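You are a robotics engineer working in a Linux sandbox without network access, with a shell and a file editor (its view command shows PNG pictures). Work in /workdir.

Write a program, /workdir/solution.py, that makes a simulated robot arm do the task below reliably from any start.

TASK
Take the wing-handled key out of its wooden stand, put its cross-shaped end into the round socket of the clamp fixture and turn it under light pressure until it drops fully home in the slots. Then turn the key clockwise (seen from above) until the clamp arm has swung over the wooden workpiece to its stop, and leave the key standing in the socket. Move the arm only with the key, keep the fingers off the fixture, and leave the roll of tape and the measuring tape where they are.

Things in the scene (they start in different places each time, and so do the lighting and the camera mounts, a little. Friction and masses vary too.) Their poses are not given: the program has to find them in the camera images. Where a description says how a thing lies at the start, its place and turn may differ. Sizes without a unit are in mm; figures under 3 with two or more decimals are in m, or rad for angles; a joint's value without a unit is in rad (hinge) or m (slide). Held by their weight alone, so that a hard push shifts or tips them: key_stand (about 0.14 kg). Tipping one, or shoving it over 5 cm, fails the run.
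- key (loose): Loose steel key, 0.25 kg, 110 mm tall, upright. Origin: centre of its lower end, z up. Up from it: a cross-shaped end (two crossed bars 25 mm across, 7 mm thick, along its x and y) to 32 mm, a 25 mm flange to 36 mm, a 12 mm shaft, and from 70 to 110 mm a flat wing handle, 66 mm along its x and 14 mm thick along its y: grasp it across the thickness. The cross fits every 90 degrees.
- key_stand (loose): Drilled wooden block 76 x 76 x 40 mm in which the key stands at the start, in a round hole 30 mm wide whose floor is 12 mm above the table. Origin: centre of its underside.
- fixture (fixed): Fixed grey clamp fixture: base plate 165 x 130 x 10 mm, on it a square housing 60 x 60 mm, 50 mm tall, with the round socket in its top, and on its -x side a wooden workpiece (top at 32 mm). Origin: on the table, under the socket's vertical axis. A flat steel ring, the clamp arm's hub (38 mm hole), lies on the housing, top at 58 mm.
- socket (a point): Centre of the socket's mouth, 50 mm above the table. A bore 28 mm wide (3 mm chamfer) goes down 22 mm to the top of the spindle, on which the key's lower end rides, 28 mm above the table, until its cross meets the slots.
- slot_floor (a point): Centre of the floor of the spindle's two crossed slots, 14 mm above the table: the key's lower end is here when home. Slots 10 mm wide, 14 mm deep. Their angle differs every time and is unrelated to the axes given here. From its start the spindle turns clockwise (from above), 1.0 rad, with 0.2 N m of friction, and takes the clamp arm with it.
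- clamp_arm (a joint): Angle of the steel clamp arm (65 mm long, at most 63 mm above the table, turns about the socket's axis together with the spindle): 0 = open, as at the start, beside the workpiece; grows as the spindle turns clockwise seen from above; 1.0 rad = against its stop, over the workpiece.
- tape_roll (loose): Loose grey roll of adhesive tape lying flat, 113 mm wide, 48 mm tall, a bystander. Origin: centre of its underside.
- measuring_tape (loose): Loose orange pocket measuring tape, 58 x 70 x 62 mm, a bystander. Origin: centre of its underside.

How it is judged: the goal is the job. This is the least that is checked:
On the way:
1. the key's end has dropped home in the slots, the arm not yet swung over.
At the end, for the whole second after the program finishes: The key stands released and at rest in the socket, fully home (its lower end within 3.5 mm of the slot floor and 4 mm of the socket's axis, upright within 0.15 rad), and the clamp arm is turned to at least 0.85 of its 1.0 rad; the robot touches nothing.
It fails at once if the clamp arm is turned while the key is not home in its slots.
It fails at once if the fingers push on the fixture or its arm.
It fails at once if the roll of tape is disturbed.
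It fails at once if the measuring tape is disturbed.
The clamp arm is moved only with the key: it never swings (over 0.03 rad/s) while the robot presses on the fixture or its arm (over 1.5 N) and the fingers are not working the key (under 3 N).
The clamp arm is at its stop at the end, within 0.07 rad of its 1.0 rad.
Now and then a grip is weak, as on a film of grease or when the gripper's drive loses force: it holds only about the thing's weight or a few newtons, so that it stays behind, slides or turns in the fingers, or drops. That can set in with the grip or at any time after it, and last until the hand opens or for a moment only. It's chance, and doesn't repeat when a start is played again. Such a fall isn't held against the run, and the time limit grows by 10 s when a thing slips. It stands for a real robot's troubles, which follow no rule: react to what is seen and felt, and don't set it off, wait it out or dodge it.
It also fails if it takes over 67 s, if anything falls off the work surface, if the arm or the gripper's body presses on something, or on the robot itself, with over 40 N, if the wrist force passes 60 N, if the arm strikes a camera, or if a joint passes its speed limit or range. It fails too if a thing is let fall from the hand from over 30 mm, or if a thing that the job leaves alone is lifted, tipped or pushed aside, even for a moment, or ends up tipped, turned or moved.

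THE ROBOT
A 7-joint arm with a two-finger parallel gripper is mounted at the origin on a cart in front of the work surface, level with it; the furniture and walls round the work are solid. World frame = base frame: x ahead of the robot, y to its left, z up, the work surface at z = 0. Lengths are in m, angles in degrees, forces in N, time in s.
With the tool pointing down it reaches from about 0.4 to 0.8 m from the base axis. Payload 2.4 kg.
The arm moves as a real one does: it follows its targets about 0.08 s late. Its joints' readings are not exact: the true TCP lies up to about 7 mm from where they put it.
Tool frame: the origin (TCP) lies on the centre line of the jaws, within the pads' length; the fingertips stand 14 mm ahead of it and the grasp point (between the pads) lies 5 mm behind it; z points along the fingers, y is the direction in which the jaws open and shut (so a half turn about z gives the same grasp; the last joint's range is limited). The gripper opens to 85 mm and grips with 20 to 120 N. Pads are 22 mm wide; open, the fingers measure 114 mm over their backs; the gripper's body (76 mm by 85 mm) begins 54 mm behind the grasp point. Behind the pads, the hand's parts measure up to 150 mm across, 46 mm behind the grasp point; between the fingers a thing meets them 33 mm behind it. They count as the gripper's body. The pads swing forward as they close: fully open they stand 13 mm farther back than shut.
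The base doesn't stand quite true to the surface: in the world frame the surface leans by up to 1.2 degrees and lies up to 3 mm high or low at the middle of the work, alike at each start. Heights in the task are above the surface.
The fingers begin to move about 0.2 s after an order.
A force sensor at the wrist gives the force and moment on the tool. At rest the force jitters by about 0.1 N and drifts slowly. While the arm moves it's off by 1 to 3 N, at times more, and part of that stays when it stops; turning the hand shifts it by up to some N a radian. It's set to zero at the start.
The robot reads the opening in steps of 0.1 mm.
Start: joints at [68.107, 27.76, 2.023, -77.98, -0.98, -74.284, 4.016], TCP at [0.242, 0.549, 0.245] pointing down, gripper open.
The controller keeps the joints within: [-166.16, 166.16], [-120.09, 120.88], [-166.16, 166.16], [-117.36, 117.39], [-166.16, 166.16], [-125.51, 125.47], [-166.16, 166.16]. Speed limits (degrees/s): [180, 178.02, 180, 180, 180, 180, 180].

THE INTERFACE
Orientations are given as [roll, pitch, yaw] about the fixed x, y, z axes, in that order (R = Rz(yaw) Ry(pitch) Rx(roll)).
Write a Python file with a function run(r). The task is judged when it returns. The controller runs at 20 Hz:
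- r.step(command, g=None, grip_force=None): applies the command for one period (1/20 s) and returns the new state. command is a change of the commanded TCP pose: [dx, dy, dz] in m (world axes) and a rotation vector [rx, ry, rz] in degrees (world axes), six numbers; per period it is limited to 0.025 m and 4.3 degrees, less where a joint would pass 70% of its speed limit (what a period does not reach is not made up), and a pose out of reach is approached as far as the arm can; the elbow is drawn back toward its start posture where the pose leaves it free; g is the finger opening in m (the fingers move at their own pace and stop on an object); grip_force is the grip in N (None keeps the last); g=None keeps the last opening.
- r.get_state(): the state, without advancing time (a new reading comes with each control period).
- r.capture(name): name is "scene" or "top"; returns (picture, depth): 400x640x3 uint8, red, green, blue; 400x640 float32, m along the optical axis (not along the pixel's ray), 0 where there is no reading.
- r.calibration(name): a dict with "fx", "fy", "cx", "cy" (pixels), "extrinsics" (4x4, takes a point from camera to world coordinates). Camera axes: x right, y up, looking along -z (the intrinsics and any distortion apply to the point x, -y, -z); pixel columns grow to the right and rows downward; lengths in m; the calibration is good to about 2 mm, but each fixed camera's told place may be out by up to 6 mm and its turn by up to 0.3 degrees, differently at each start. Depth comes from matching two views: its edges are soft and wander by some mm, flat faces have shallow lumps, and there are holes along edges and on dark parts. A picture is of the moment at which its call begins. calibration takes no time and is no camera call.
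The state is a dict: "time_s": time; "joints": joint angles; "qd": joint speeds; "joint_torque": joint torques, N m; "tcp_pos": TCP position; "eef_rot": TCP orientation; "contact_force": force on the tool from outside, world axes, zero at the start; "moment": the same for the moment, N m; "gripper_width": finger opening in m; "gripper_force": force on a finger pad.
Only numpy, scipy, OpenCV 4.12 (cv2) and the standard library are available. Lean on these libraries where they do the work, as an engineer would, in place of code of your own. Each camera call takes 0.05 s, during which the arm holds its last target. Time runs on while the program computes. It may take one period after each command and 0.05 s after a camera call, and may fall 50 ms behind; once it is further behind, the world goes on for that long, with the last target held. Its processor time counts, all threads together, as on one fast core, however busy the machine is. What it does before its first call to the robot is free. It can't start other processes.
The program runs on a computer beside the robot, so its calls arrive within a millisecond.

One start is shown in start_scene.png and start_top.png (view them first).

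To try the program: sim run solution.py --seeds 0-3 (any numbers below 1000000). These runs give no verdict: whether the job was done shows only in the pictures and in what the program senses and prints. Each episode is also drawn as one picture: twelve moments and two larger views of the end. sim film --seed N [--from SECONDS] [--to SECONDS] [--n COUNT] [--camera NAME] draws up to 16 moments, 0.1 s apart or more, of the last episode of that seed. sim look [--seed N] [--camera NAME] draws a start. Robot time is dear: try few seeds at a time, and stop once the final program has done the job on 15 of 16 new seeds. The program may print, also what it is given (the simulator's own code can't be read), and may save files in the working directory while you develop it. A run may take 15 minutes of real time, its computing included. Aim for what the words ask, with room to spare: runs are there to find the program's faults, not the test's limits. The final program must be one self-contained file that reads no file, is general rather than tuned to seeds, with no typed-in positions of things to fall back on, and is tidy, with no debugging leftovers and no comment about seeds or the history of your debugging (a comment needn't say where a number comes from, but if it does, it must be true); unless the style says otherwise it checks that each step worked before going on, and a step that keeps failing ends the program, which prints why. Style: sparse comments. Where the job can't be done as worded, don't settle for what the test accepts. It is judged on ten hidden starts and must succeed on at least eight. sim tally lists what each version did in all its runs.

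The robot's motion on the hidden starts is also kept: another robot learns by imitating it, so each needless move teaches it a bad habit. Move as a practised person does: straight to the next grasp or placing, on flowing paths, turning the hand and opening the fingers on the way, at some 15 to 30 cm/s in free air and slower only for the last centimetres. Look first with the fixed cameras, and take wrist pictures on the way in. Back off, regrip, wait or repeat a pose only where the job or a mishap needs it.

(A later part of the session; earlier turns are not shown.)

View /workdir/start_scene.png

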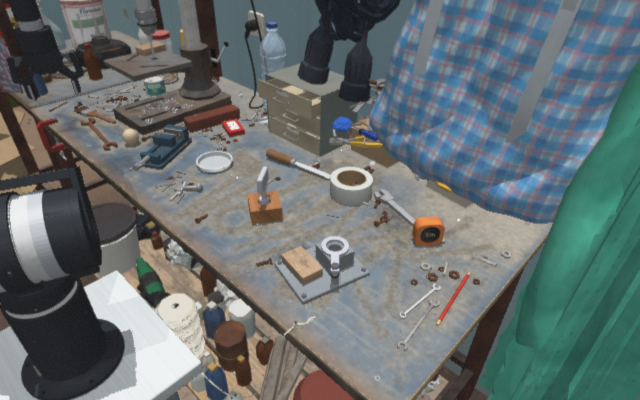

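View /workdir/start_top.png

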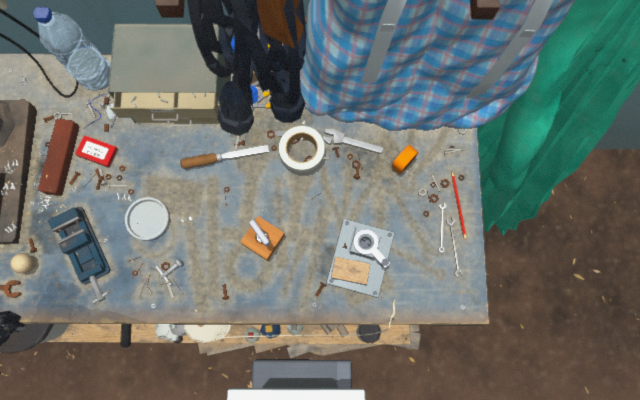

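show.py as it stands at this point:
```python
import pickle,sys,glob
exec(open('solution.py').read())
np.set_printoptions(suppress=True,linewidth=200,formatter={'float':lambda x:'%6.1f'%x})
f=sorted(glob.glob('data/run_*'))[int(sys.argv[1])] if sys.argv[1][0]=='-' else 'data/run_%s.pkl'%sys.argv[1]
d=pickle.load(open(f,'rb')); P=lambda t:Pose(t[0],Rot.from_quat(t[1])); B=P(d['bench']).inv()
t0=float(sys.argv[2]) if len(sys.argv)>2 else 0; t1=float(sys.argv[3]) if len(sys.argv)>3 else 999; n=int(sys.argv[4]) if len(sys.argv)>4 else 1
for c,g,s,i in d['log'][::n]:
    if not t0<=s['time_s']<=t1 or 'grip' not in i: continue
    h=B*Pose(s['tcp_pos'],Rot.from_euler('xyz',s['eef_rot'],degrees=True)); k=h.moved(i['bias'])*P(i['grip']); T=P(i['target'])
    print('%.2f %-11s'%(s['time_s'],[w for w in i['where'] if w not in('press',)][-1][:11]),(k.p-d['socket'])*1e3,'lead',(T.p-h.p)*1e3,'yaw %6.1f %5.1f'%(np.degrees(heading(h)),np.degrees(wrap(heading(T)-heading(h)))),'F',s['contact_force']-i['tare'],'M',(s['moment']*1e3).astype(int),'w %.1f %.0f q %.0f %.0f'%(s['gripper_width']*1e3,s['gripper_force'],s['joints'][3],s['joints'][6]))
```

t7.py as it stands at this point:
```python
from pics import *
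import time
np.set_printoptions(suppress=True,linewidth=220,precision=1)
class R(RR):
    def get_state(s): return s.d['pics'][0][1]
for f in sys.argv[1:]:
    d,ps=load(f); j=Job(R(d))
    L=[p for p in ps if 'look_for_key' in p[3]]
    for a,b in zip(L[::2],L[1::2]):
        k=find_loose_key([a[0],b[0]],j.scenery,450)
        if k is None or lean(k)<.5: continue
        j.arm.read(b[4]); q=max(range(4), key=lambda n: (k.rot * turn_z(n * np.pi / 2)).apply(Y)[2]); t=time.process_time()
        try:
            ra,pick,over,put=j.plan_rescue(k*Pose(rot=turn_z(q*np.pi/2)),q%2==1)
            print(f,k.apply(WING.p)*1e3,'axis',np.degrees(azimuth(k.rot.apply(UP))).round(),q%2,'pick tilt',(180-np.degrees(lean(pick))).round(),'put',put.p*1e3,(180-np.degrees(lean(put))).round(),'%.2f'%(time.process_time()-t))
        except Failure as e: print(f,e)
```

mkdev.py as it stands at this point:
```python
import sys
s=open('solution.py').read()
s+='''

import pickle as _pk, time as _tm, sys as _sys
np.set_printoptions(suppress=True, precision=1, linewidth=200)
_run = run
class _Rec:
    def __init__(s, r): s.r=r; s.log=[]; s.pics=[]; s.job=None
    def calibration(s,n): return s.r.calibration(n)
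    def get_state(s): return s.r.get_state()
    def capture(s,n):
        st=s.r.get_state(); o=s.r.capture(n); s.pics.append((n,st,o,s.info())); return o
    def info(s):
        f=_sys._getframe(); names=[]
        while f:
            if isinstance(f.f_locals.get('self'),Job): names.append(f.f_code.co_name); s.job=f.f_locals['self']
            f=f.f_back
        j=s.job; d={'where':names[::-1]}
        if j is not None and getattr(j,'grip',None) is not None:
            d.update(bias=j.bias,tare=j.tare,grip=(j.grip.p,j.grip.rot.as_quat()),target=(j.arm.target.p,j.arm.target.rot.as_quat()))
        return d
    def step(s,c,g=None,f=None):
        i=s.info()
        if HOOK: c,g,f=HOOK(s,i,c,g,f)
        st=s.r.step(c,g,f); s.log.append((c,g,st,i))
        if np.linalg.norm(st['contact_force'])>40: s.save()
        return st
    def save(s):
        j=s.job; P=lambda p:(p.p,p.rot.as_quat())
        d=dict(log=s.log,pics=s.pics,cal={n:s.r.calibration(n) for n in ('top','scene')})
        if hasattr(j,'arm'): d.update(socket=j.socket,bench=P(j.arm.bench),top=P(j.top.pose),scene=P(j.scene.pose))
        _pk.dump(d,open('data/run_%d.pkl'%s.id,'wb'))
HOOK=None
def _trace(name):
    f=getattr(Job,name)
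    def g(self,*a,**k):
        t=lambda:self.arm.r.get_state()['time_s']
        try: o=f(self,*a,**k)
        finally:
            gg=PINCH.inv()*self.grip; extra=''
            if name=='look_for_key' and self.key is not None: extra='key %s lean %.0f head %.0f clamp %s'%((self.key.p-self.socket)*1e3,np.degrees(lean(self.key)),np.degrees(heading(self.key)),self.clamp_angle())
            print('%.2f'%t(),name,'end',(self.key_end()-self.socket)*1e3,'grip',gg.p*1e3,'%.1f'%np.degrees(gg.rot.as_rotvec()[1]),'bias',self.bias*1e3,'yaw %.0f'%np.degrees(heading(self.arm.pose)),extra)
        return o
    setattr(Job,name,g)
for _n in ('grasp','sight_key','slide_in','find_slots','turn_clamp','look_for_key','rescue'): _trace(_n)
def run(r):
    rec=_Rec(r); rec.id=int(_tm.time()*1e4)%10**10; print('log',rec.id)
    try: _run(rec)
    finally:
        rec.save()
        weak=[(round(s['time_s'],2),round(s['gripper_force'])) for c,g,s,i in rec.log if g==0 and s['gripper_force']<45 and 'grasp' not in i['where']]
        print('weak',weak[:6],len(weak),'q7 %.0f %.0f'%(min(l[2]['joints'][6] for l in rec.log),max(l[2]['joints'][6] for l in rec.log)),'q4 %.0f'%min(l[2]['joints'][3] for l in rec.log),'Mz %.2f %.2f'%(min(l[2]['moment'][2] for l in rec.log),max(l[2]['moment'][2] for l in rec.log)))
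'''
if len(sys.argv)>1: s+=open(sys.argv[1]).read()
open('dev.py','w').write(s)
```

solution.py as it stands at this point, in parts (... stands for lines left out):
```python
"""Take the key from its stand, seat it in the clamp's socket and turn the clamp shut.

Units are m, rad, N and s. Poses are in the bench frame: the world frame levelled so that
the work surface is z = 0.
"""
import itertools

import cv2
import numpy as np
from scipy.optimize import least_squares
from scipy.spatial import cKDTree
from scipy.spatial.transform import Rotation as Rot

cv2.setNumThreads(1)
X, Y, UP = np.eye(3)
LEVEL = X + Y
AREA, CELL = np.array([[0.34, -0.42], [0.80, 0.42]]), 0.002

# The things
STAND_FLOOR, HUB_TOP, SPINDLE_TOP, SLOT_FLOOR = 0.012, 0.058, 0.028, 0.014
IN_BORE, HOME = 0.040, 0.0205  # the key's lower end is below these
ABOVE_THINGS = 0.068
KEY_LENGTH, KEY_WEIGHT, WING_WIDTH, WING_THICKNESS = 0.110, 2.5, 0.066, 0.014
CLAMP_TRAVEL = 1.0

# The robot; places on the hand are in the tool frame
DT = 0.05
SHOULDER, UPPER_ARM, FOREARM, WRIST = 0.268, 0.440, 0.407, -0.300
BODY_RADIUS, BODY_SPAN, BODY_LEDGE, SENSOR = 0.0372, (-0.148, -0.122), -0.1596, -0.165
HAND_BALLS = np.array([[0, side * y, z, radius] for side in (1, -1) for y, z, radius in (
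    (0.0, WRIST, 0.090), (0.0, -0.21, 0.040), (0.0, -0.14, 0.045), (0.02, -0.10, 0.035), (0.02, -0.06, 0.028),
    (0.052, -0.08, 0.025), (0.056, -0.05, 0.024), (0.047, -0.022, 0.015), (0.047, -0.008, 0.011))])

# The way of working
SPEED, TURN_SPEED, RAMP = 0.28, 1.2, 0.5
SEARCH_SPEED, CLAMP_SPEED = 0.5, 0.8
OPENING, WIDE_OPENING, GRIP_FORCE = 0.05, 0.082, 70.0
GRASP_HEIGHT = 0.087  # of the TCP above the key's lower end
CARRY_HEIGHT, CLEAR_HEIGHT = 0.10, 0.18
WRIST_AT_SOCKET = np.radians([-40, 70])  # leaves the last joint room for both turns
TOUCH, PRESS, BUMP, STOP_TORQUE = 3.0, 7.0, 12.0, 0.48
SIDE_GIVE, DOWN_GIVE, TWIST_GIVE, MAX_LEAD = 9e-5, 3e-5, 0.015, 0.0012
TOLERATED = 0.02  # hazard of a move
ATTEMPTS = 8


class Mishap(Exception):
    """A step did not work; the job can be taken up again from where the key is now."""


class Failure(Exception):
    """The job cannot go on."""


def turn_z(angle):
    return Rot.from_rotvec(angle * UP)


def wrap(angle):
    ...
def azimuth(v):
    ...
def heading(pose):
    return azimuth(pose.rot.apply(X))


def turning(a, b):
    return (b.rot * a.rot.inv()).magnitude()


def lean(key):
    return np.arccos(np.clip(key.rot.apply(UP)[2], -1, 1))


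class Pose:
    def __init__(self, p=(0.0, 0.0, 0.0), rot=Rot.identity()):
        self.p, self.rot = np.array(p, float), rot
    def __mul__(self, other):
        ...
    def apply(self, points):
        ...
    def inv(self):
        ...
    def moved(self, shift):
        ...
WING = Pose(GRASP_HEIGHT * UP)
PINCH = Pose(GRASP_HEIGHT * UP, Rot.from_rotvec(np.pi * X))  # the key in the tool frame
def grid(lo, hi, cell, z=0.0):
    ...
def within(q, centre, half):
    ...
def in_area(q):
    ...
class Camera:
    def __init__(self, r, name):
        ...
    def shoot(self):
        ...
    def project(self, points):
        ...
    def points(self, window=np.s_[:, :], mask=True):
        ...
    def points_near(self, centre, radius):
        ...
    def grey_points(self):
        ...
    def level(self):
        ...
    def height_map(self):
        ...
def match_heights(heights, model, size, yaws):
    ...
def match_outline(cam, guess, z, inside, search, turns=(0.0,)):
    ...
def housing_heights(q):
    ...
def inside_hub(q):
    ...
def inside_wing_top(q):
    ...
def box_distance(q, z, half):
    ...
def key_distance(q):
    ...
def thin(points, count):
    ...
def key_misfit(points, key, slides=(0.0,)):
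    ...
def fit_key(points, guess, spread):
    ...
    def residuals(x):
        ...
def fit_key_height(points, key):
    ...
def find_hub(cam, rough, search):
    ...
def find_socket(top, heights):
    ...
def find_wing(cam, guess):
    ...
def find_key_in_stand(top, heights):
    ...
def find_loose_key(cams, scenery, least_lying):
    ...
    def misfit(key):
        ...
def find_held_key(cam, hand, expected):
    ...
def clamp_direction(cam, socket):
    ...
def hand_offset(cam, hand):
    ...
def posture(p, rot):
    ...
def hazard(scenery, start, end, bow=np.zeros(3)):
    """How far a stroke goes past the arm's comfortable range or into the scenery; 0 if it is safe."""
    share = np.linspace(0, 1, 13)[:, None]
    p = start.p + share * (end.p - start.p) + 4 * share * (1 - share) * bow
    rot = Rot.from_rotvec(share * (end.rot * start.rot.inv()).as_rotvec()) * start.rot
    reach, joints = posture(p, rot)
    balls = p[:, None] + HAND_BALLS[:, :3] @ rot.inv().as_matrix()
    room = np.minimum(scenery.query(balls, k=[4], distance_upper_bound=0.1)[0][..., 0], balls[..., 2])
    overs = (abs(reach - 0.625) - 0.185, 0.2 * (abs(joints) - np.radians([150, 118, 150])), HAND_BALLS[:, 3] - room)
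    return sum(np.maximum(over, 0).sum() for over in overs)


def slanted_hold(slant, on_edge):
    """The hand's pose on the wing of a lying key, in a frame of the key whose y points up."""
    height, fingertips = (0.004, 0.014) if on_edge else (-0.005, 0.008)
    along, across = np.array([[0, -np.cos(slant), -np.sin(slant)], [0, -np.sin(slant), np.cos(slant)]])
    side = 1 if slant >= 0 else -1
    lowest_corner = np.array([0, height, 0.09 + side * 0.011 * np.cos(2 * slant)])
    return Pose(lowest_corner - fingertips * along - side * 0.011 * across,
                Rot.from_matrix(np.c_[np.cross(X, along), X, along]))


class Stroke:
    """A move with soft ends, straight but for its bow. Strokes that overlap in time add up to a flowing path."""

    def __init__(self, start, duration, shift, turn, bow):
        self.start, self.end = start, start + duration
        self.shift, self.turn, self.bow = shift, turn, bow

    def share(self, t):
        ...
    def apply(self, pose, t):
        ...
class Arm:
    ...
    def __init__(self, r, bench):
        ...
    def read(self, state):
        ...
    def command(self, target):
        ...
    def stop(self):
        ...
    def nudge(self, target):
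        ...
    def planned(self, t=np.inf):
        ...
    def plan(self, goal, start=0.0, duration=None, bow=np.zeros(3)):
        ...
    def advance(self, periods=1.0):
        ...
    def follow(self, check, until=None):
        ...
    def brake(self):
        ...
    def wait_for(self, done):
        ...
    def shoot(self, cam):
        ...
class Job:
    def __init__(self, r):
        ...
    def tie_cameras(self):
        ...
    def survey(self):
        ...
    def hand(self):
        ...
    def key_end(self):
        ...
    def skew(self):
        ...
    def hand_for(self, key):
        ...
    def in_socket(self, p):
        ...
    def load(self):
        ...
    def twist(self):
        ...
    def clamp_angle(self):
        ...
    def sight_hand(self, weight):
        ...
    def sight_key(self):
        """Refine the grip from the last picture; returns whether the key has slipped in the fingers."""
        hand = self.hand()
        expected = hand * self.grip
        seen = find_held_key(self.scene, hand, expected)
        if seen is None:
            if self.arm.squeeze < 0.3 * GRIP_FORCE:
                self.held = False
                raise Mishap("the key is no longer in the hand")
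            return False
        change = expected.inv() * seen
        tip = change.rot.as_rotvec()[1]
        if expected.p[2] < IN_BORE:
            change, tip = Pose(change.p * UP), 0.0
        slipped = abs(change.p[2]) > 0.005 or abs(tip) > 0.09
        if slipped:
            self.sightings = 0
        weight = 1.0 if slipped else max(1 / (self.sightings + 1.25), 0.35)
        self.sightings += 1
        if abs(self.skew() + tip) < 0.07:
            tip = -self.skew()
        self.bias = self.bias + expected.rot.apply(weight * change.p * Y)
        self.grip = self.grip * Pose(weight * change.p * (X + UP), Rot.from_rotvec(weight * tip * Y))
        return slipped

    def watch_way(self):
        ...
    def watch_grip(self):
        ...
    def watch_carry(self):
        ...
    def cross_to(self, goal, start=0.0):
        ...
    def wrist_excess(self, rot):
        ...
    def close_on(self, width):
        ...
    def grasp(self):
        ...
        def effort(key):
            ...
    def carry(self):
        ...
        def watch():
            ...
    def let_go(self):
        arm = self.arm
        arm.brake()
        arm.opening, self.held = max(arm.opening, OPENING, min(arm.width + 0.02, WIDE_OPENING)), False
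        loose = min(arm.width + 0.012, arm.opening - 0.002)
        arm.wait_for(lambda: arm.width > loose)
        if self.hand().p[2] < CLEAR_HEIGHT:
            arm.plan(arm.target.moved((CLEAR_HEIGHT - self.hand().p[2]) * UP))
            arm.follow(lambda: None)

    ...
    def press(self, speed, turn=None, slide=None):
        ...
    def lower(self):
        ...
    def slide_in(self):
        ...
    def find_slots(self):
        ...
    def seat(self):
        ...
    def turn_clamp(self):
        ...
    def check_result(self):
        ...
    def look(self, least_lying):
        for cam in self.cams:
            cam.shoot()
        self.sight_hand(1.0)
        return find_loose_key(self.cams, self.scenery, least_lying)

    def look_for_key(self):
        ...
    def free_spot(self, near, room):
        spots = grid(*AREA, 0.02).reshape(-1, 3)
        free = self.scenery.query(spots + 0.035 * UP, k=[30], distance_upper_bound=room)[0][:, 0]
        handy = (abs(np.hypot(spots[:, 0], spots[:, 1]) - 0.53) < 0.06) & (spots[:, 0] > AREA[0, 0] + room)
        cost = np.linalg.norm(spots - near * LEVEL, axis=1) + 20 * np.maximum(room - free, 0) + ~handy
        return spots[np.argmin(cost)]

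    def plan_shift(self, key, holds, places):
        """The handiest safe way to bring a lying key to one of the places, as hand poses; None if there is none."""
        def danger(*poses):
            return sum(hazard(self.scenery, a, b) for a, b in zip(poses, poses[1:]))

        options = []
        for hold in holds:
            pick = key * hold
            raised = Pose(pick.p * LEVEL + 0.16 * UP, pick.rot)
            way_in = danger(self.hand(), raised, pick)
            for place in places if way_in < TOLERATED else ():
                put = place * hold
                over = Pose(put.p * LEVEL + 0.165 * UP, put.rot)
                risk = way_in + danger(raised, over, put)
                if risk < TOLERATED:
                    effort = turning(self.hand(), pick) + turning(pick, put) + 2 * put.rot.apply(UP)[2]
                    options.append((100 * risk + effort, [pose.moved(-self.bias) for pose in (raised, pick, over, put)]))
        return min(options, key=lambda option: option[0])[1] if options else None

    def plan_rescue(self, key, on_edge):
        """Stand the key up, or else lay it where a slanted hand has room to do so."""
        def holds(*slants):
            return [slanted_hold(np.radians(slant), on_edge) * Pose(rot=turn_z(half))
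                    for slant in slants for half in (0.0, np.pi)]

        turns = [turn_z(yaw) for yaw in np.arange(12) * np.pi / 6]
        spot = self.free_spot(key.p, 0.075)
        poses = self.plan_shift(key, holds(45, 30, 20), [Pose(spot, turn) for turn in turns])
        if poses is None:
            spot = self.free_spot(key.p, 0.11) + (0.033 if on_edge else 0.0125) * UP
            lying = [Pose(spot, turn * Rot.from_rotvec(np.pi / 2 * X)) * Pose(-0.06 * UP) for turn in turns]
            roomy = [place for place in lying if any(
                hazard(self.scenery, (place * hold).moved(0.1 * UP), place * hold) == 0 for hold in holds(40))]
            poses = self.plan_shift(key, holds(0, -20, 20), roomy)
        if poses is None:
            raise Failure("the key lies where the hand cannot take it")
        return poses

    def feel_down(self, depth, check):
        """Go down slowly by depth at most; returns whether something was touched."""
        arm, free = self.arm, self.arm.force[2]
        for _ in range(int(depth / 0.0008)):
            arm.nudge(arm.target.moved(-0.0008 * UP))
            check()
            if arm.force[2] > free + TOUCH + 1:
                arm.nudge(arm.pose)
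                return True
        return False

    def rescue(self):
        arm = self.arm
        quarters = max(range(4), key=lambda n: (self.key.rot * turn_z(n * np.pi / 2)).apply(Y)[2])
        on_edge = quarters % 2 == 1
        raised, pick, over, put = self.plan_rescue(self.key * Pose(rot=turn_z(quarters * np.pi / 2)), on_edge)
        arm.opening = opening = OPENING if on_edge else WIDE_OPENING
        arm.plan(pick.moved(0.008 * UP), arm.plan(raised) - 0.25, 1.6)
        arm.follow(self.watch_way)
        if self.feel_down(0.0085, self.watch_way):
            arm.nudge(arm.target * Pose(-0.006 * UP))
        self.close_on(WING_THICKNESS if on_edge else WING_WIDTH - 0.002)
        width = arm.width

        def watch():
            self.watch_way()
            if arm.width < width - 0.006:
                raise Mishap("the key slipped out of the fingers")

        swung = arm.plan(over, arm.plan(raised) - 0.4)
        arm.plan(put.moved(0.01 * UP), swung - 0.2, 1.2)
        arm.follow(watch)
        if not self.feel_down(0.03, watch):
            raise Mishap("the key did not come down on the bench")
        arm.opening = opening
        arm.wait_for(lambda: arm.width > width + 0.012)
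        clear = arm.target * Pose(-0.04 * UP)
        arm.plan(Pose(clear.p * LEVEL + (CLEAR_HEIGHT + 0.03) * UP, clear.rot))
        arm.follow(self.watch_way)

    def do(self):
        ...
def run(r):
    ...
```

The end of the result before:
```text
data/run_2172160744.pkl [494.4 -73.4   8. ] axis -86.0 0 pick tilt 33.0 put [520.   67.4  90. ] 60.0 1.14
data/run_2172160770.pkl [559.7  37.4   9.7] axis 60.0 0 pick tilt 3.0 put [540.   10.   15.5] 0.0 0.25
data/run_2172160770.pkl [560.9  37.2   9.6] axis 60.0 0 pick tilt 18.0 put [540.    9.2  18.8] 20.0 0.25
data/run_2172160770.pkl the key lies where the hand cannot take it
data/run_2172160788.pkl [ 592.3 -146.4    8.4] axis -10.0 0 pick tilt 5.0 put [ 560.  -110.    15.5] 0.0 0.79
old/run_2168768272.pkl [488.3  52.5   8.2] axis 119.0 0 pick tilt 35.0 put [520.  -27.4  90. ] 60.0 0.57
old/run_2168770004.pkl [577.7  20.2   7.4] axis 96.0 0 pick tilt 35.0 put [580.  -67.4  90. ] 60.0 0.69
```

```bash
cd /workdir; python3 - <<'E'
s=open('solution.py').read()
s=s.replace('''            way_in = danger(self.hand(), raised, pick)
''','''            way_there, way_in = danger(self.hand(), raised), danger(raised, pick)
''')
s=s.replace('''                    options.append((100 * risk + effort, [pose.moved(-self.bias) for pose in (raised, pick, over, put)]))
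        return min(options, key=lambda option: option[0])[1] if options else None
''','''                    options.append((100 * (risk + way_there) + effort, (raised, pick, over, put)))
        return min(options, key=lambda option: option[0])[1] if options else None
''')
s=s.replace('''cannot take it")
        return poses
''','''cannot take it")
        return [pose.moved(-self.bias) for pose in poses]
''')
open('solution.py','w').write(s)
E
mv data/run_* old/; python3 mkdev.py hB.py; sim run dev.py --seeds 16-19 | grep -v sight_key
```

```text
seed 16: ran (45.23 s, 2.42 s of it while the program computed)
  peaks (forces smoothed over 0.04 s; joint_speed as a share of its limit): {'wrist_N': 35.04, 'joint_speed': 0.63}
  printed:
    log 2174365153
    4.42 grasp end [ -17.4 -273.6   12.3] grip [0. 0. 0.] 0.0 bias [-1.4 -5.7 -0.1] yaw 68 
    drop at 0.9 0.2741007549291412
    Mishap: the key slipped out of the fingers
    6.78 look_for_key end [ -1.5 -54.6 101.3] grip [0. 0. 0.] 0.0 bias [-0.2 -6.3 -0. ] yaw 57 key [ -27.3 -183.4   15.5] lean 93 head 174 clamp -0.018118993953061935
    10.97 rescue end [ -18.9 -126.6  -50.7] grip [0. 0. 0.] 0.0 bias [-0.2 -6.3 -0. ] yaw 84 
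    Mishap: the fingers did not close on the key's wing
    12.74 look_for_key end [ -21.4 -123.5   96.3] grip [0. 0. 0.] 0.0 bias [ 0.7 -5.8  1.7] yaw 84 key [ -25.1 -186.7   14.5] lean 93 head 169 clamp -0.021780427499931143
    20.59 rescue end [ -33.2 -136.9  125.7] grip [0. 0. 0.] 0.0 bias [ 0.7 -5.8  1.7] yaw 90 
    20.94 look_for_key end [ -34.3 -137.   124.2] grip [0. 0. 0.] 0.0 bias [-0.4 -5.9  0.2] yaw 90 key [ -37.3 -228.4   13. ] lean 92 head 178 clamp -0.00943527158131463
    29.93 rescue end [ -33.7 -134.1  167.2] grip [0. 0. 0.] 0.0 bias [-0.4 -5.9  0.2] yaw 90 
    30.18 look_for_key end [ -34.5 -131.6  167.4] grip [0. 0. 0.] 0.0 bias [-1.3 -3.4  0.4] yaw 90 key [ -31.2 -165.5   -0. ] lean 0 head -2 clamp 0.014659150189508807
    33.18 grasp end [ -31.1 -165.6    0. ] grip [0. 0. 0.] 0.0 bias [-0.7 -5.6 -0.9] yaw -2 
    39.93 find_slots end [-1.   1.6 24.8] grip [-2.6  0.  -0.9] 0.0 bias [-0.2 -5.8 -1. ] yaw 67 
    42.68 turn_clamp end [-0.2  1.7 13.5] grip [-2.6  0.  -0.2] 0.0 bias [-0.2 -5.8 -1. ] yaw 5 
    43.86 look_for_key end [-1.3  1.6 93.8] grip [-2.6  0.  -0.2] 0.0 bias [-0.4 -6.7 -1.2] yaw 6 key [ 4.1  3.6 13.9] lean 1 head 9 clamp 0.8916616571243345
    The key stands home in the socket and the clamp arm is at its stop.
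    weak [(5.57, 0), (5.62, 0), (5.67, 0), (5.72, 0), (5.77, 0), (5.82, 0)] 42 q7 -133 21 q4 -104 Mz -0.57 0.74
seed 17: ran (36.82 s, 2.42 s of it while the program computed)
  peaks (forces smoothed over 0.04 s; joint_speed as a share of its limit): {'wrist_N': 14.64, 'joint_speed': 0.51}
  printed:
    log 2174365157
    3.90 grasp end [-57.5 227.2  12.5] grip [0. 0. 0.] 0.0 bias [-2.4 -0.4  0.8] yaw 27 
    drop at 0.9 0.23436916704030794
    Mishap: the key slipped out of the fingers
    6.32 look_for_key end [-10.1  10.4  61.6] grip [ -6.9   0.  -45.9] 0.0 bias [-4.7 -1.2  0.9] yaw 17 key [ 59.2 179.2  16.9] lean 95 head -34 clamp -0.0019176017394699763
    10.90 rescue end [ 44.8 166.1 -70.1] grip [ -6.9   0.  -45.9] 0.0 bias [-4.7 -1.2  0.9] yaw 54 
    Mishap: the key slipped out of the fingers
    12.84 look_for_key end [ 45.9 166.7  67.8] grip [ -6.9   0.  -45.9] 0.0 bias [-5.7  1.3  0.4] yaw 55 key [ 59.3 177.1  17.1] lean 95 head -39 clamp 0.020627204705287117
    21.82 rescue end [ 39.8  90.4 150.2] grip [ -6.9   0.  -45.9] 0.0 bias [-5.7  1.3  0.4] yaw 90 
    22.02 look_for_key end [ 44.3  90.4 154.7] grip [ -6.9   0.  -45.9] 0.0 bias [-1.3  1.3  4.8] yaw 90 key [ 40.5 164.6   0.2] lean 1 head -6 clamp 0.008253383248081558
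    25.07 grasp end [ 42.8 165.8   0.5] grip [0. 0. 0.] 0.0 bias [-2.9 -1.6  0.5] yaw -6 
    31.38 find_slots end [ 0.   0.4 26.6] grip [-4.5 -0.   0. ] 0.0 bias [-3.7 -1.2  0.8] yaw 56 
    34.27 turn_clamp end [-0.4  0.6 15.3] grip [-4.5  0.   0.4] 0.0 bias [-3.7 -1.2  0.8] yaw -8 
    35.45 look_for_key end [-1.2  1.1 94.4] grip [-4.5  0.   0.4] 0.0 bias [-4.7 -0.6  0.6] yaw -8 key [-0.9  0.5 13.4] lean 1 head -7 clamp 0.9180803191935043
    The key stands home in the socket and the clamp arm is at its stop.
    weak [(5.05, 0), (5.1, 0), (5.15, 0), (5.2, 0), (5.25, 0), (5.35, 0)] 30 q7 -126 4 q4 -110 Mz -0.23 0.77
seed 18: ran (14.8 s, 1.45 s of it while the program computed)
  peaks (forces smoothed over 0.04 s; joint_speed as a share of its limit): {'wrist_N': 3.34, 'joint_speed': 0.59}
  printed:
    log 2174369067
    4.34 grasp end [  60.5 -173.    12.3] grip [0. 0. 0.] 0.0 bias [ 1.3 -3.9 -2.3] yaw 88 
    drop at 0.9 0.18323377621532172
    Mishap: the key slipped out of the fingers
    6.63 look_for_key end [ -7.  -19.2  91.4] grip [-26.4   0.  -12.7] 17.6 bias [ 3.1 -3.5 -2.3] yaw 51 key [ 50.9 -75.5  45.3] lean 72 head -133 clamp -0.310771814483747
    11.75 rescue end [ 23.6 -51.3 -11.8] grip [-26.4   0.  -12.7] 17.6 bias [ 3.1 -3.5 -2.3] yaw 138 
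    Mishap: the fingers did not close on the key's wing
    13.32 look_for_key end [ 23.3 -50.5  88.5] grip [-26.4   0.  -12.7] 17.6 bias [ 2.7 -3.3 -2.1] yaw 137 key [ 133.7 -129.5   15.1] lean 94 head -106 clamp -0.05536345134641074
    13.50 rescue end [ 23.3 -50.5  88.5] grip [-26.4   0.  -12.7] 17.6 bias [ 2.7 -3.3 -2.1] yaw 137 
    Giving up: the key lies where the hand cannot take it
    weak [(5.44, 0), (5.49, 0), (5.54, 0), (5.64, 0), (5.69, 0), (5.74, 0)] 29 q7 -115 4 q4 -117 Mz -0.03 0.04
seed 19: stopped at 19.51 s: the arm or the gripper's body pressed on something with over 40 N (gripper body on clamp_arm c10) (19.51 s, 1.48 s of it while the program computed)
  peaks (forces smoothed over 0.04 s; joint_speed as a share of its limit): {'wrist_N': 43.43, 'joint_speed': 0.4}
  printed:
    log 2174370314
    4.22 grasp end [   3.8 -234.3   12.3] grip [0. 0. 0.] 0.0 bias [-1.   0.4 -2.4] yaw -39 
    drop at 0.8 0.23433368211955327
    Mishap: the key slipped out of the fingers
    6.64 look_for_key end [-3.1  0.6 96.8] grip [-9.7  0.  -3.6] 5.4 bias [-0.4 -0.3 -3.2] yaw -39 key [   6.5 -114.    16.1] lean 95 head -96 clamp -0.018566532400704716
    10.11 rescue end [ -84.1 -105.9  -79.1] grip [-9.7  0.  -3.6] 5.4 bias [-0.4 -0.3 -3.2] yaw -6 
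    Mishap: the hand met something on its way
    11.83 look_for_key end [ -83.8 -105.1   90.4] grip [-9.7  0.  -3.6] 5.4 bias [-0.5 -0.1 -2.1] yaw -6 key [   7.4 -113.    16.4] lean 95 head -96 clamp -0.035224952435861656
    14.87 rescue end [ -83.2 -104.7  -78.9] grip [-9.7  0.  -3.6] 5.4 bias [-0.5 -0.1 -2.1] yaw -6 
    Mishap: the hand met something on its way
    16.68 look_for_key end [ -82.5 -104.7   88.8] grip [-9.7  0.  -3.6] 5.4 bias [-0.3 -1.  -2.5] yaw -6 key [   8.  -113.7   14.7] lean 94 head -97 clamp -0.04571972584668149
    Exception ignored in: <_io.TextIOWrapper mode='rw' encoding='UTF-8'>
    Traceback (most recent call last):
    BrokenPipeError: [Errno 32] Broken pipe
seed 16 drawn, picture: /workdir/pics/film_38_16.png
seed 17 drawn, picture: /workdir/pics/film_38_17.png
seed 18 drawn, picture: /workdir/pics/film_38_18.png
seed 19 drawn, picture: /workdir/pics/film_38_19.png
4 run
```

```bash
cd /workdir; C="cut -c1-38,72-190"; python3 show.py 2174365153 9.3 11 2 | $C; echo; python3 show.py 2174365157 9.9 11 | $C; echo; python3 show.py 2174370314 9.7 10.3 | $C; python3 t7.py data/run_2174370314.pkl data/run_2174369067.pkl;  python3 t6.py data/run_2174370314.pkl data/run_2174369067.pkl data/run_2174365153.pkl >/dev/null; sim film --seed 19 --from 9.5 --to 10.1 --n 4
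```

View /workdir/o.png

View /workdir/pics/film_38_19.png

```text
9.32 rescue      [ -22.4 -127.1  -55.0   84.4  -0.1 F [   0.3   -0.1    3.1] M [233 -55  40] w 82.0 0 q -91 -51
9.43 feel_down   [ -22.2 -127.3  -54.9   84.4  -0.0 F [   0.3   -0.0    3.1] M [242 -44  12] w 82.0 0 q -91 -51
9.53 feel_down   [ -22.1 -127.0  -55.9   84.3   0.0 F [   0.3   -0.0    3.1] M [236 -44  10] w 82.0 0 q -91 -51
9.62 feel_down   [ -22.4 -127.0  -57.8   84.3  -0.0 F [   0.4    0.2    3.0] M [236 -40   7] w 82.0 0 q -91 -51
9.72 feel_down   [ -22.7 -127.0  -59.7   84.4  -0.0 F [   0.1    0.2    2.9] M [239 -56  19] w 82.0 0 q -91 -51
9.82 feel_down   [ -22.9 -127.1  -61.4   84.4  -0.0 F [   0.6   -0.0    3.8] M [222 -26   7] w 82.0 0 q -91 -51
9.93 feel_down   [ -22.8 -127.3  -62.3   84.4   0.0 F [  -0.7    0.7   10.3] M [ 73 347 -60] w 82.0 0 q -91 -51
10.03 close_on    [ -23.5 -126.3  -60.w   84.4  -0.0 F [   0.0   -0.1    3.0] M [232 -47   2] w 82.0 0 q -91 -51
10.12 close_on    [ -22.1 -124.1  -57.w   84.4  -0.0 F [   0.6    0.2    3.2] M [251 -51  18] w 82.0 0 q -90 -51
10.22 close_on    [ -22.2 -124.0  -56.w   84.4  -0.0 F [   0.3   -0.1    2.7] M [244 -42  -2] w 76.3 0 q -90 -51
10.32 close_on    [ -23.3 -125.4  -55.w   84.4  -0.0 F [  -4.2   -3.1   15.8] M [-850  437   45] w 62.5 4 q -90 -51
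10.43 close_on    [ -23.0 -127.1  -53.w   84.2   0.2 F [  -5.0    1.7   27.7] M [-1084  1060  -573] w 47.6 25 q -90 -51
10.53 close_on    [ -19.7 -126.9  -51.w   84.2   0.2 F [  -4.2    2.1   33.9] M [-1590   434  -138] w 31.9 15 q -90 -51
10.62 close_on    [ -19.5 -126.6  -50.w   84.3   0.1 F [  -6.8   -2.3   37.2] M [-2089  1109    17] w 16.5 13 q -90 -52
10.72 close_on    [ -19.2 -126.8  -50.w   84.2   0.2 F [  -6.0    1.8   27.1] M [-1053  1085  -368] w 1.6 11 q -90 -52
10.82 close_on    [ -18.9 -126.6  -50.w   84.2   0.2 F [   0.6   -0.4   25.2] M [-1367    26    35] w 0.2 11 q -90 -52
10.93 close_on    [ -18.9 -126.6  -50.w   84.2   0.2 F [   0.9   -0.6   24.4] M [-1348     7    40] w 0.2 11 q -90 -52

9.90 feel_down   [  46.8  164.4  -90.3   54.8  -0.0 F [  -0.6   -0.1    2.9] M [-332  198   -4] w 82.0 0 q -105 -120
9.95 feel_down   [  46.7  164.5  -91.3   54.8  -0.0 F [  -0.6   -0.1    2.8] M [-324  196   -1] w 82.0 0 q -105 -120
10.00 feel_down   [  46.5  164.5  -92.w   54.8  -0.0 F [  -0.7   -0.1    3.0] M [-328  197    5] w 82.0 0 q -105 -120
10.05 feel_down   [  46.4  164.5  -93.w   54.8  -0.0 F [  -0.6    0.4    2.8] M [-333  209   11] w 82.0 0 q -105 -120
10.10 feel_down   [  46.4  164.5  -94.w   54.8  -0.0 F [  -0.6    0.2    2.6] M [-326  200    9] w 82.0 0 q -105 -120
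10.15 feel_down   [  46.3  164.5  -94.w   54.8  -0.0 F [  -0.6    0.3    2.7] M [-320  187   20] w 82.0 0 q -105 -120
10.20 close_on    [  46.3  164.5  -95.w   54.8  -0.0 F [  -0.5    0.0    2.7] M [-345  202   14] w 82.0 0 q -105 -120
10.25 close_on    [  46.2  164.6  -96.w   54.8   0.0 F [  -0.4    0.2    2.5] M [-342  209    0] w 82.0 0 q -105 -120
10.30 close_on    [  46.3  164.7  -96.w   54.8   0.0 F [  -0.5    0.1    2.9] M [-340  212    2] w 82.0 0 q -105 -120
10.35 close_on    [  46.3  164.7  -96.w   54.8   0.0 F [  -0.7    0.1    2.9] M [-335  202  -16] w 82.0 0 q -105 -120
10.40 close_on    [  46.4  164.8  -96.w   54.8   0.0 F [  -0.6    0.1    2.8] M [-324  196  -17] w 76.3 0 q -105 -120
10.45 close_on    [  46.4  164.9  -96.w   54.7   0.1 F [  -0.6   -0.0    2.6] M [-327  218   18] w 69.6 0 q -105 -120
10.50 close_on    [  46.7  165.0  -95.w   54.7   0.1 F [   1.7   -1.5   16.2] M [ 583 -757 -232] w 63.8 76 q -105 -120
10.55 rescue      [  46.8  165.2  -95.w   54.7   0.1 F [  -1.3   -1.3    9.9] M [ 83 -50  32] w 63.8 75 q -105 -120
10.60 rescue      [  46.8  165.2  -95.w   54.7   0.1 F [  -1.0   -0.4    9.5] M [184 -97  52] w 63.8 75 q -105 -120
10.65 rescue      [  46.7  165.1  -95.w   54.7   0.1 F [   0.1    0.4    2.3] M [-308  150   -4] w 63.6 76 q -105 -120
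10.70 rescue      [  46.3  164.6  -94.w   54.6   0.2 F [  -0.4   -0.5   -0.3] M [-575  340  -25] w 63.6 76 q -105 -120
10.75 rescue      [  45.9  164.9  -92.w   54.6   0.2 F [  -0.6    0.2   -0.0] M [-521  301  -27] w 65.1 28 q -105 -119
10.80 rescue      [  45.6  165.7  -87.w   54.5   0.3 F [  -0.5    0.9    0.2] M [-435  274   -6] w 65.0 21 q -105 -119
10.85 rescue      [  45.4  165.9  -79.w   54.5   0.3 F [  -0.5   -0.2    1.5] M [-371  206  -13] w 62.4 0 q -105 -118
10.90 rescue      [  44.8  166.1  -70.w   54.5   0.3 F [  -1.1    0.0    2.1] M [-365  233    5] w 55.1 0 q -105 -117
10.95 let_go      [  44.5  166.0  -59.w   54.5   0.3 F [  -1.1    0.6    2.6] M [-342  194   11] w 47.5 0 q -105 -116
11.00 let_go      [  45.1  165.6  -47.w   54.6   0.1 F [  -0.2    0.8    3.1] M [-317  200    7] w 39.8 0 q -105 -115

picture: /workdir/pics/part_2_19.png
Traceback (most recent call last):
  File "/workdir/show.py", line 5, in <module>
    d=pickle.load(open(f,'rb')); P=lambda t:Pose(t[0],Rot.from_quat(t[1])); B=P(d['bench']).inv()
                  ~~~~^^^^^^^^
FileNotFoundError: [Errno 2] No such file or directory: 'data/run_2174370314.pkl'
Traceback (most recent call last):
  File "/workdir/t7.py", line 7, in <module>
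    d,ps=load(f); j=Job(R(d))
         ~~~~^^^
  File "/workdir/pics.py", line 9, in load
    d=pickle.load(open(name if '/' in name else 'data/run_%s.pkl'%name,'rb')); B=P(d['bench']).inv(); out=[]
                  ~~~~^^^^^^^^^^^^^^^^^^^^^^^^^^^^^^^^^^^^^^^^^^^^^^^^^^^^^^
FileNotFoundError: [Errno 2] No such file or directory: 'data/run_2174370314.pkl'
Traceback (most recent call last):
  File "/workdir/t6.py", line 11, in <module>
    d,ps=load(f); j=Job(R(d)); print(f,j.socket*1e3)
         ~~~~^^^
  File "/workdir/pics.py", line 9, in load
    d=pickle.load(open(name if '/' in name else 'data/run_%s.pkl'%name,'rb')); B=P(d['bench']).inv(); out=[]
                  ~~~~^^^^^^^^^^^^^^^^^^^^^^^^^^^^^^^^^^^^^^^^^^^^^^^^^^^^^^
FileNotFoundError: [Errno 2] No such file or directory: 'data/run_2174370314.pkl'
```

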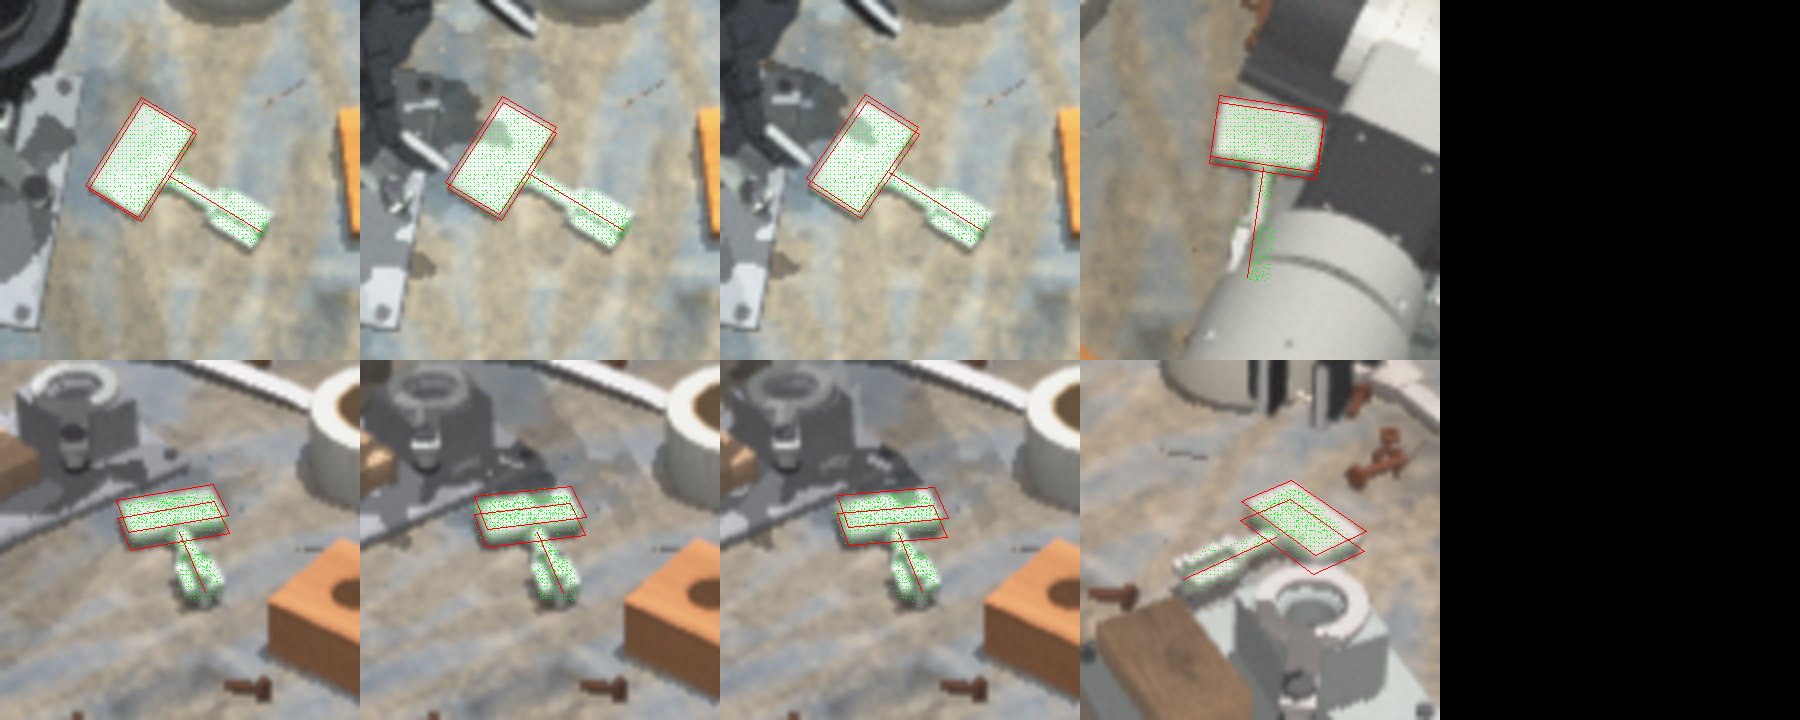

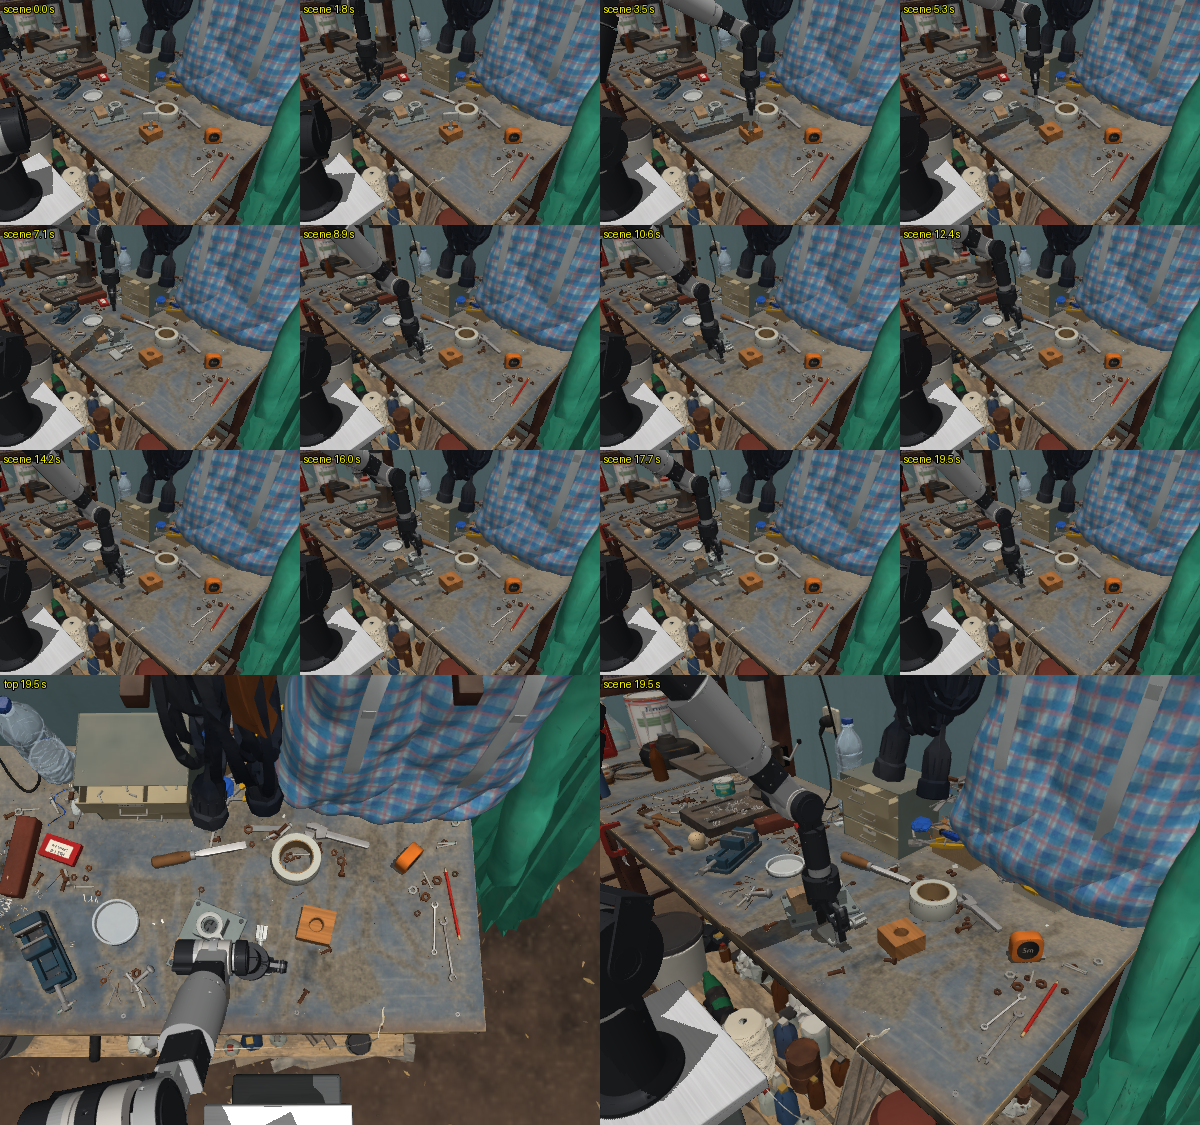

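```bash
cd /workdir; python3 - <<'E'
s=open('solution.py').read()
s=s.replace("import itertools\n","import itertools\nfrom collections import namedtuple\n")
s=s.replace("KEY_LENGTH, KEY_WEIGHT, WING_WIDTH, WING_THICKNESS = 0.110, 2.5, 0.066, 0.014","KEY_LENGTH, KEY_WEIGHT, WING_THICKNESS = 0.110, 2.5, 0.014")
s=s.replace("OPENING, WIDE_OPENING, GRIP_FORCE = 0.05, 0.082, 70.0","OPENING, GRIP_FORCE = 0.05, 70.0")
s=s.replace("ATTEMPTS = 8\n","""ATTEMPTS = 8

# Holds on a lying key: where along it and how far above its axis the pads' lowest corner goes,
# the fingertips' lead on the TCP, and the opening before and after closing
Hold = namedtuple("Hold", "station height fingertips opening width")
WING_ENDS = Hold(0.09, -0.0065, 0.008, 0.085, 0.064)
WING_FACES = Hold(0.09, 0.004, 0.014, OPENING, WING_THICKNESS)
CROSS = Hold(0.018, -0.008, 0.014, OPENING, 0.025)
""")
s=s.replace("HAND_BALLS[:, 3] - room)\n","5 * (HAND_BALLS[:, 3] - room))\n")
s=s.replace("    overs = (abs(reach - 0.625) - 0.185, 0.2 * (abs(joints) - np.radians([150, 118, 150])), 5","    overs = (abs(reach - 0.625) - 0.185, 0.2 * (abs(joints) - np.radians([150, 118, 150])),\n             5")
a=s.index("def slanted_hold"); b=s.index("class Stroke:")
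s=s[:a]+'''def slanted(hold, slants):
    """The hand's poses for a hold, leaning toward the wing, in a frame of the lying key whose y points up."""
    for slant, half in itertools.product(np.radians(slants), (0.0, np.pi)):
        along, across = np.array([[0, -np.cos(slant), -np.sin(slant)], [0, -np.sin(slant), np.cos(slant)]])
        to_corner = 0.011 if slant >= 0 else -0.011
        corner = np.array([0, hold.height, hold.station + to_corner * np.cos(2 * slant)])
        rot = Rot.from_matrix(np.c_[np.cross(X, along), X, along]) * turn_z(half)
        yield hold, Pose(corner - hold.fingertips * along - to_corner * across, rot)


def lying(wing, yaw, on_edge):
    """The key at rest on the bench, y up, with its wing's centre over the given point and its axis along yaw."""
    height, slope = (0.037, 0.27) if on_edge else (0.0083, -0.077)
    rot = Rot.from_euler("xz", [np.pi / 2 - slope, yaw + np.pi / 2])
    return Pose(wing * LEVEL + height * UP, rot) * Pose(-0.09 * UP)


'''+s[b:]
a=s.index("    def plan_shift"); b=s.index("    def feel_down")
s=s[:a]+'''    def plan_shift(self, key, holds, places):
        """The handiest safe hold and hand poses that bring a lying key to one of the places; None if none is safe."""
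        def danger(*poses):
            return sum(hazard(self.scenery, a, b) for a, b in zip(poses, poses[1:]))

        options = []
        for hold, hand in holds:
            pick = key * hand
            raised = Pose(pick.p * LEVEL + 0.16 * UP, pick.rot)
            way_there, way_in = danger(self.hand(), raised), danger(raised, pick)
            for place in places if way_in < TOLERATED else ():
                put = place * hand
                over = Pose(put.p * LEVEL + 0.165 * UP, put.rot)
                risk = way_in + danger(raised, over, put)
                effort = turning(self.hand(), pick) + turning(pick, put) + 2 * put.rot.apply(UP)[2]
                if risk < TOLERATED:
                    poses = [pose.moved(-self.bias) for pose in (raised, pick, over, put)]
                    options.append((100 * risk + 20 * way_there + effort, (hold, *poses)))
        return min(options, key=lambda option: option[0])[1] if options else None

    def plan_rescue(self):
        """Stand the key up, or else lay it where a slanted hand has room to do so."""
        quarters = max(range(4), key=lambda n: (self.key.rot * turn_z(n * np.pi / 2)).apply(Y)[2])
        key, on_edge = self.key * Pose(rot=turn_z(quarters * np.pi / 2)), quarters % 2 == 1
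        at_rest = lying(key.apply(0.09 * UP), azimuth(key.rot.apply(UP)), on_edge)
        if turning(key, at_rest) < 0.12 and abs((key.p - at_rest.p)[2]) < 0.006:
            key = at_rest
        wing, yaws = WING_FACES if on_edge else WING_ENDS, np.arange(12) * np.pi / 6
        spot = self.free_spot(key.p, 0.075)
        plan = self.plan_shift(key, slanted(wing, (45, 30, 20)), [Pose(spot, turn_z(yaw)) for yaw in yaws])
        if plan is None:
            spot = self.free_spot(key.p, 0.11)
            places = [lying(spot + turn_z(yaw).apply(0.03 * X), yaw, on_edge) for yaw in yaws]
            roomy = [place for place in places if any(
                hazard(self.scenery, (place * hand).moved(0.1 * UP), place * hand) < TOLERATED / 4
                for _, hand in slanted(wing, [35]))]
            plan = self.plan_shift(key, [*slanted(CROSS, (0, -25, 25)), *slanted(wing, (0, -25))], roomy)
        if plan is None:
            raise Failure("the key lies where the hand cannot take it")
        return plan

'''+s[b:]
a=s.index("    def rescue"); b=s.index("        width = arm.width\n")
s=s[:a]+'''    def rescue(self):
        arm = self.arm
        hold, raised, pick, over, put = self.plan_rescue()
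        arm.opening = hold.opening
        arm.plan(pick.moved(0.012 * UP), arm.plan(raised) - 0.25, 1.6)
        arm.follow(self.watch_way)
        if self.feel_down(0.012, self.watch_way):
            raise Mishap("a finger came down on something")
        self.close_on(hold.width)
'''+s[b:]
s=s.replace("        arm.opening = opening\n        arm.wait_for","        arm.opening = hold.opening\n        arm.wait_for")
s=s.replace("range(int(depth / 0.0008))","range(round(depth / 0.0008))")
s=s.replace("max(arm.opening, OPENING, min(arm.width + 0.02, WIDE_OPENING)), False","max(arm.opening, OPENING, min(arm.width + 0.02, 0.085)), False")
s=s.replace("the fingers did not close on the key's wing","the fingers did not close on the key")
s=s.replace("        self.sight_hand(1.0)\n        return find_loose","        if lean(self.hand()) > 2.7:\n            self.sight_hand(0.7)\n        return find_loose")
s=s.replace("expected.rot.apply(weight * change.p * Y)","expected.rot.apply(weight * np.clip(change.p, -0.004, 0.004) * Y)")
s=s.replace("def lean(key):\n    return np.arccos(np.clip(key.rot","def lean(pose):\n    return np.arccos(np.clip(pose.rot")
open('solution.py','w').write(s)
s=open('t7.py').read()
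s=s.replace("ra,pick,over,put=j.plan_rescue(k*Pose(rot=turn_z(q*np.pi/2)),q%2==1)","j.key=k; hold,ra,pick,over,put=j.plan_rescue(); print(hold.width,pick.p*1e3,end=' ')")
open('t7.py','w').write(s)
s=open('mkdev.py').read()
s=s.replace("if np.linalg.norm(st['contact_force'])>40","if np.linalg.norm(st['contact_force'])>25 and len(s.log)-getattr(s,'last',-99)>30: s.last=len(s.log)\n        if getattr(s,'last',0)==len(s.log)")
open('mkdev.py','w').write(s)
E
python3 t7.py data/run_* old/run_2172* old/run_2171* old/run_21687*
```

```text
0.025 [548.6 -17.   19.8] data/run_2174365153.pkl [555.7  50.9  10.3] axis 84.0 0 pick tilt 4.0 put [540.  -61.3  19.8] 4.0 0.61
0.025 [552.6 -20.6  19.8] data/run_2174365153.pkl [566.   46.4   9.4] axis 79.0 0 pick tilt 4.0 put [540.  -61.3  19.8] 4.0 0.56
0.064 [539.2  10.   14.2] data/run_2174365153.pkl [539.1   6.5   9.9] axis 88.0 0 pick tilt 34.0 put [540.  -25.9  90. ] 60.0 0.64
0.064 [ 509.2 -121.1   14.2] data/run_2174365157.pkl [ 511.2 -118.3    9.4] axis -124.0 0 pick tilt 34.0 put [540.  -54.1  90. ] 60.0 1.32
0.064 [ 504.5 -119.6   14.2] data/run_2174365157.pkl [ 506.6 -117.     9.6] axis -128.0 0 pick tilt 34.0 put [540.  -54.1  90. ] 60.0 1.30
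0.064 [457.2  57.7  78.7] data/run_2174369067.pkl [457.9  56.9  72.1] axis 137.0 0 pick tilt 12.0 put [560.   -5.9  90. ] 60.0 0.86
data/run_2174369067.pkl the key lies where the hand cannot take it
0.064 [494.6 -76.8  14.2] old/run_2172160744.pkl [494.4 -73.4   8. ] axis -86.0 0 pick tilt 34.0 put [520.   65.9  90. ] 60.0 0.67
0.025 [525.4 -21.7  19.8] old/run_2172160770.pkl [559.7  37.4   9.7] axis 60.0 0 pick tilt 4.0 put [540.  -61.3  19.8] 4.0 0.64
0.064 [562.4  39.9   9.8] old/run_2172160770.pkl [560.9  37.2   9.6] axis 60.0 0 pick tilt 4.0 put [540.   10.1   9.8] 4.0 0.56
0.025 [524.8 -24.6  23.4] old/run_2172160770.pkl [561.9  36.1   9.7] axis 59.0 0 pick tilt 21.0 put [540.  -64.1  23.4] 21.0 0.61
0.064 [ 595.3 -147.     9.8] old/run_2172160788.pkl [ 592.3 -146.4    8.4] axis -10.0 0 pick tilt 4.0 put [ 560.  -110.1    9.8] 4.0 0.96
0.064 [486.3  56.2  13. ] old/run_2168768272.pkl [488.3  52.5   8.2] axis 119.0 0 pick tilt 24.0 put [520.  -24.8  90.8] 70.0 0.56
0.064 [577.3  23.6  14.2] old/run_2168770004.pkl [577.7  20.2   7.4] axis 96.0 0 pick tilt 34.0 put [580.  -65.9  90. ] 60.0 0.84
```

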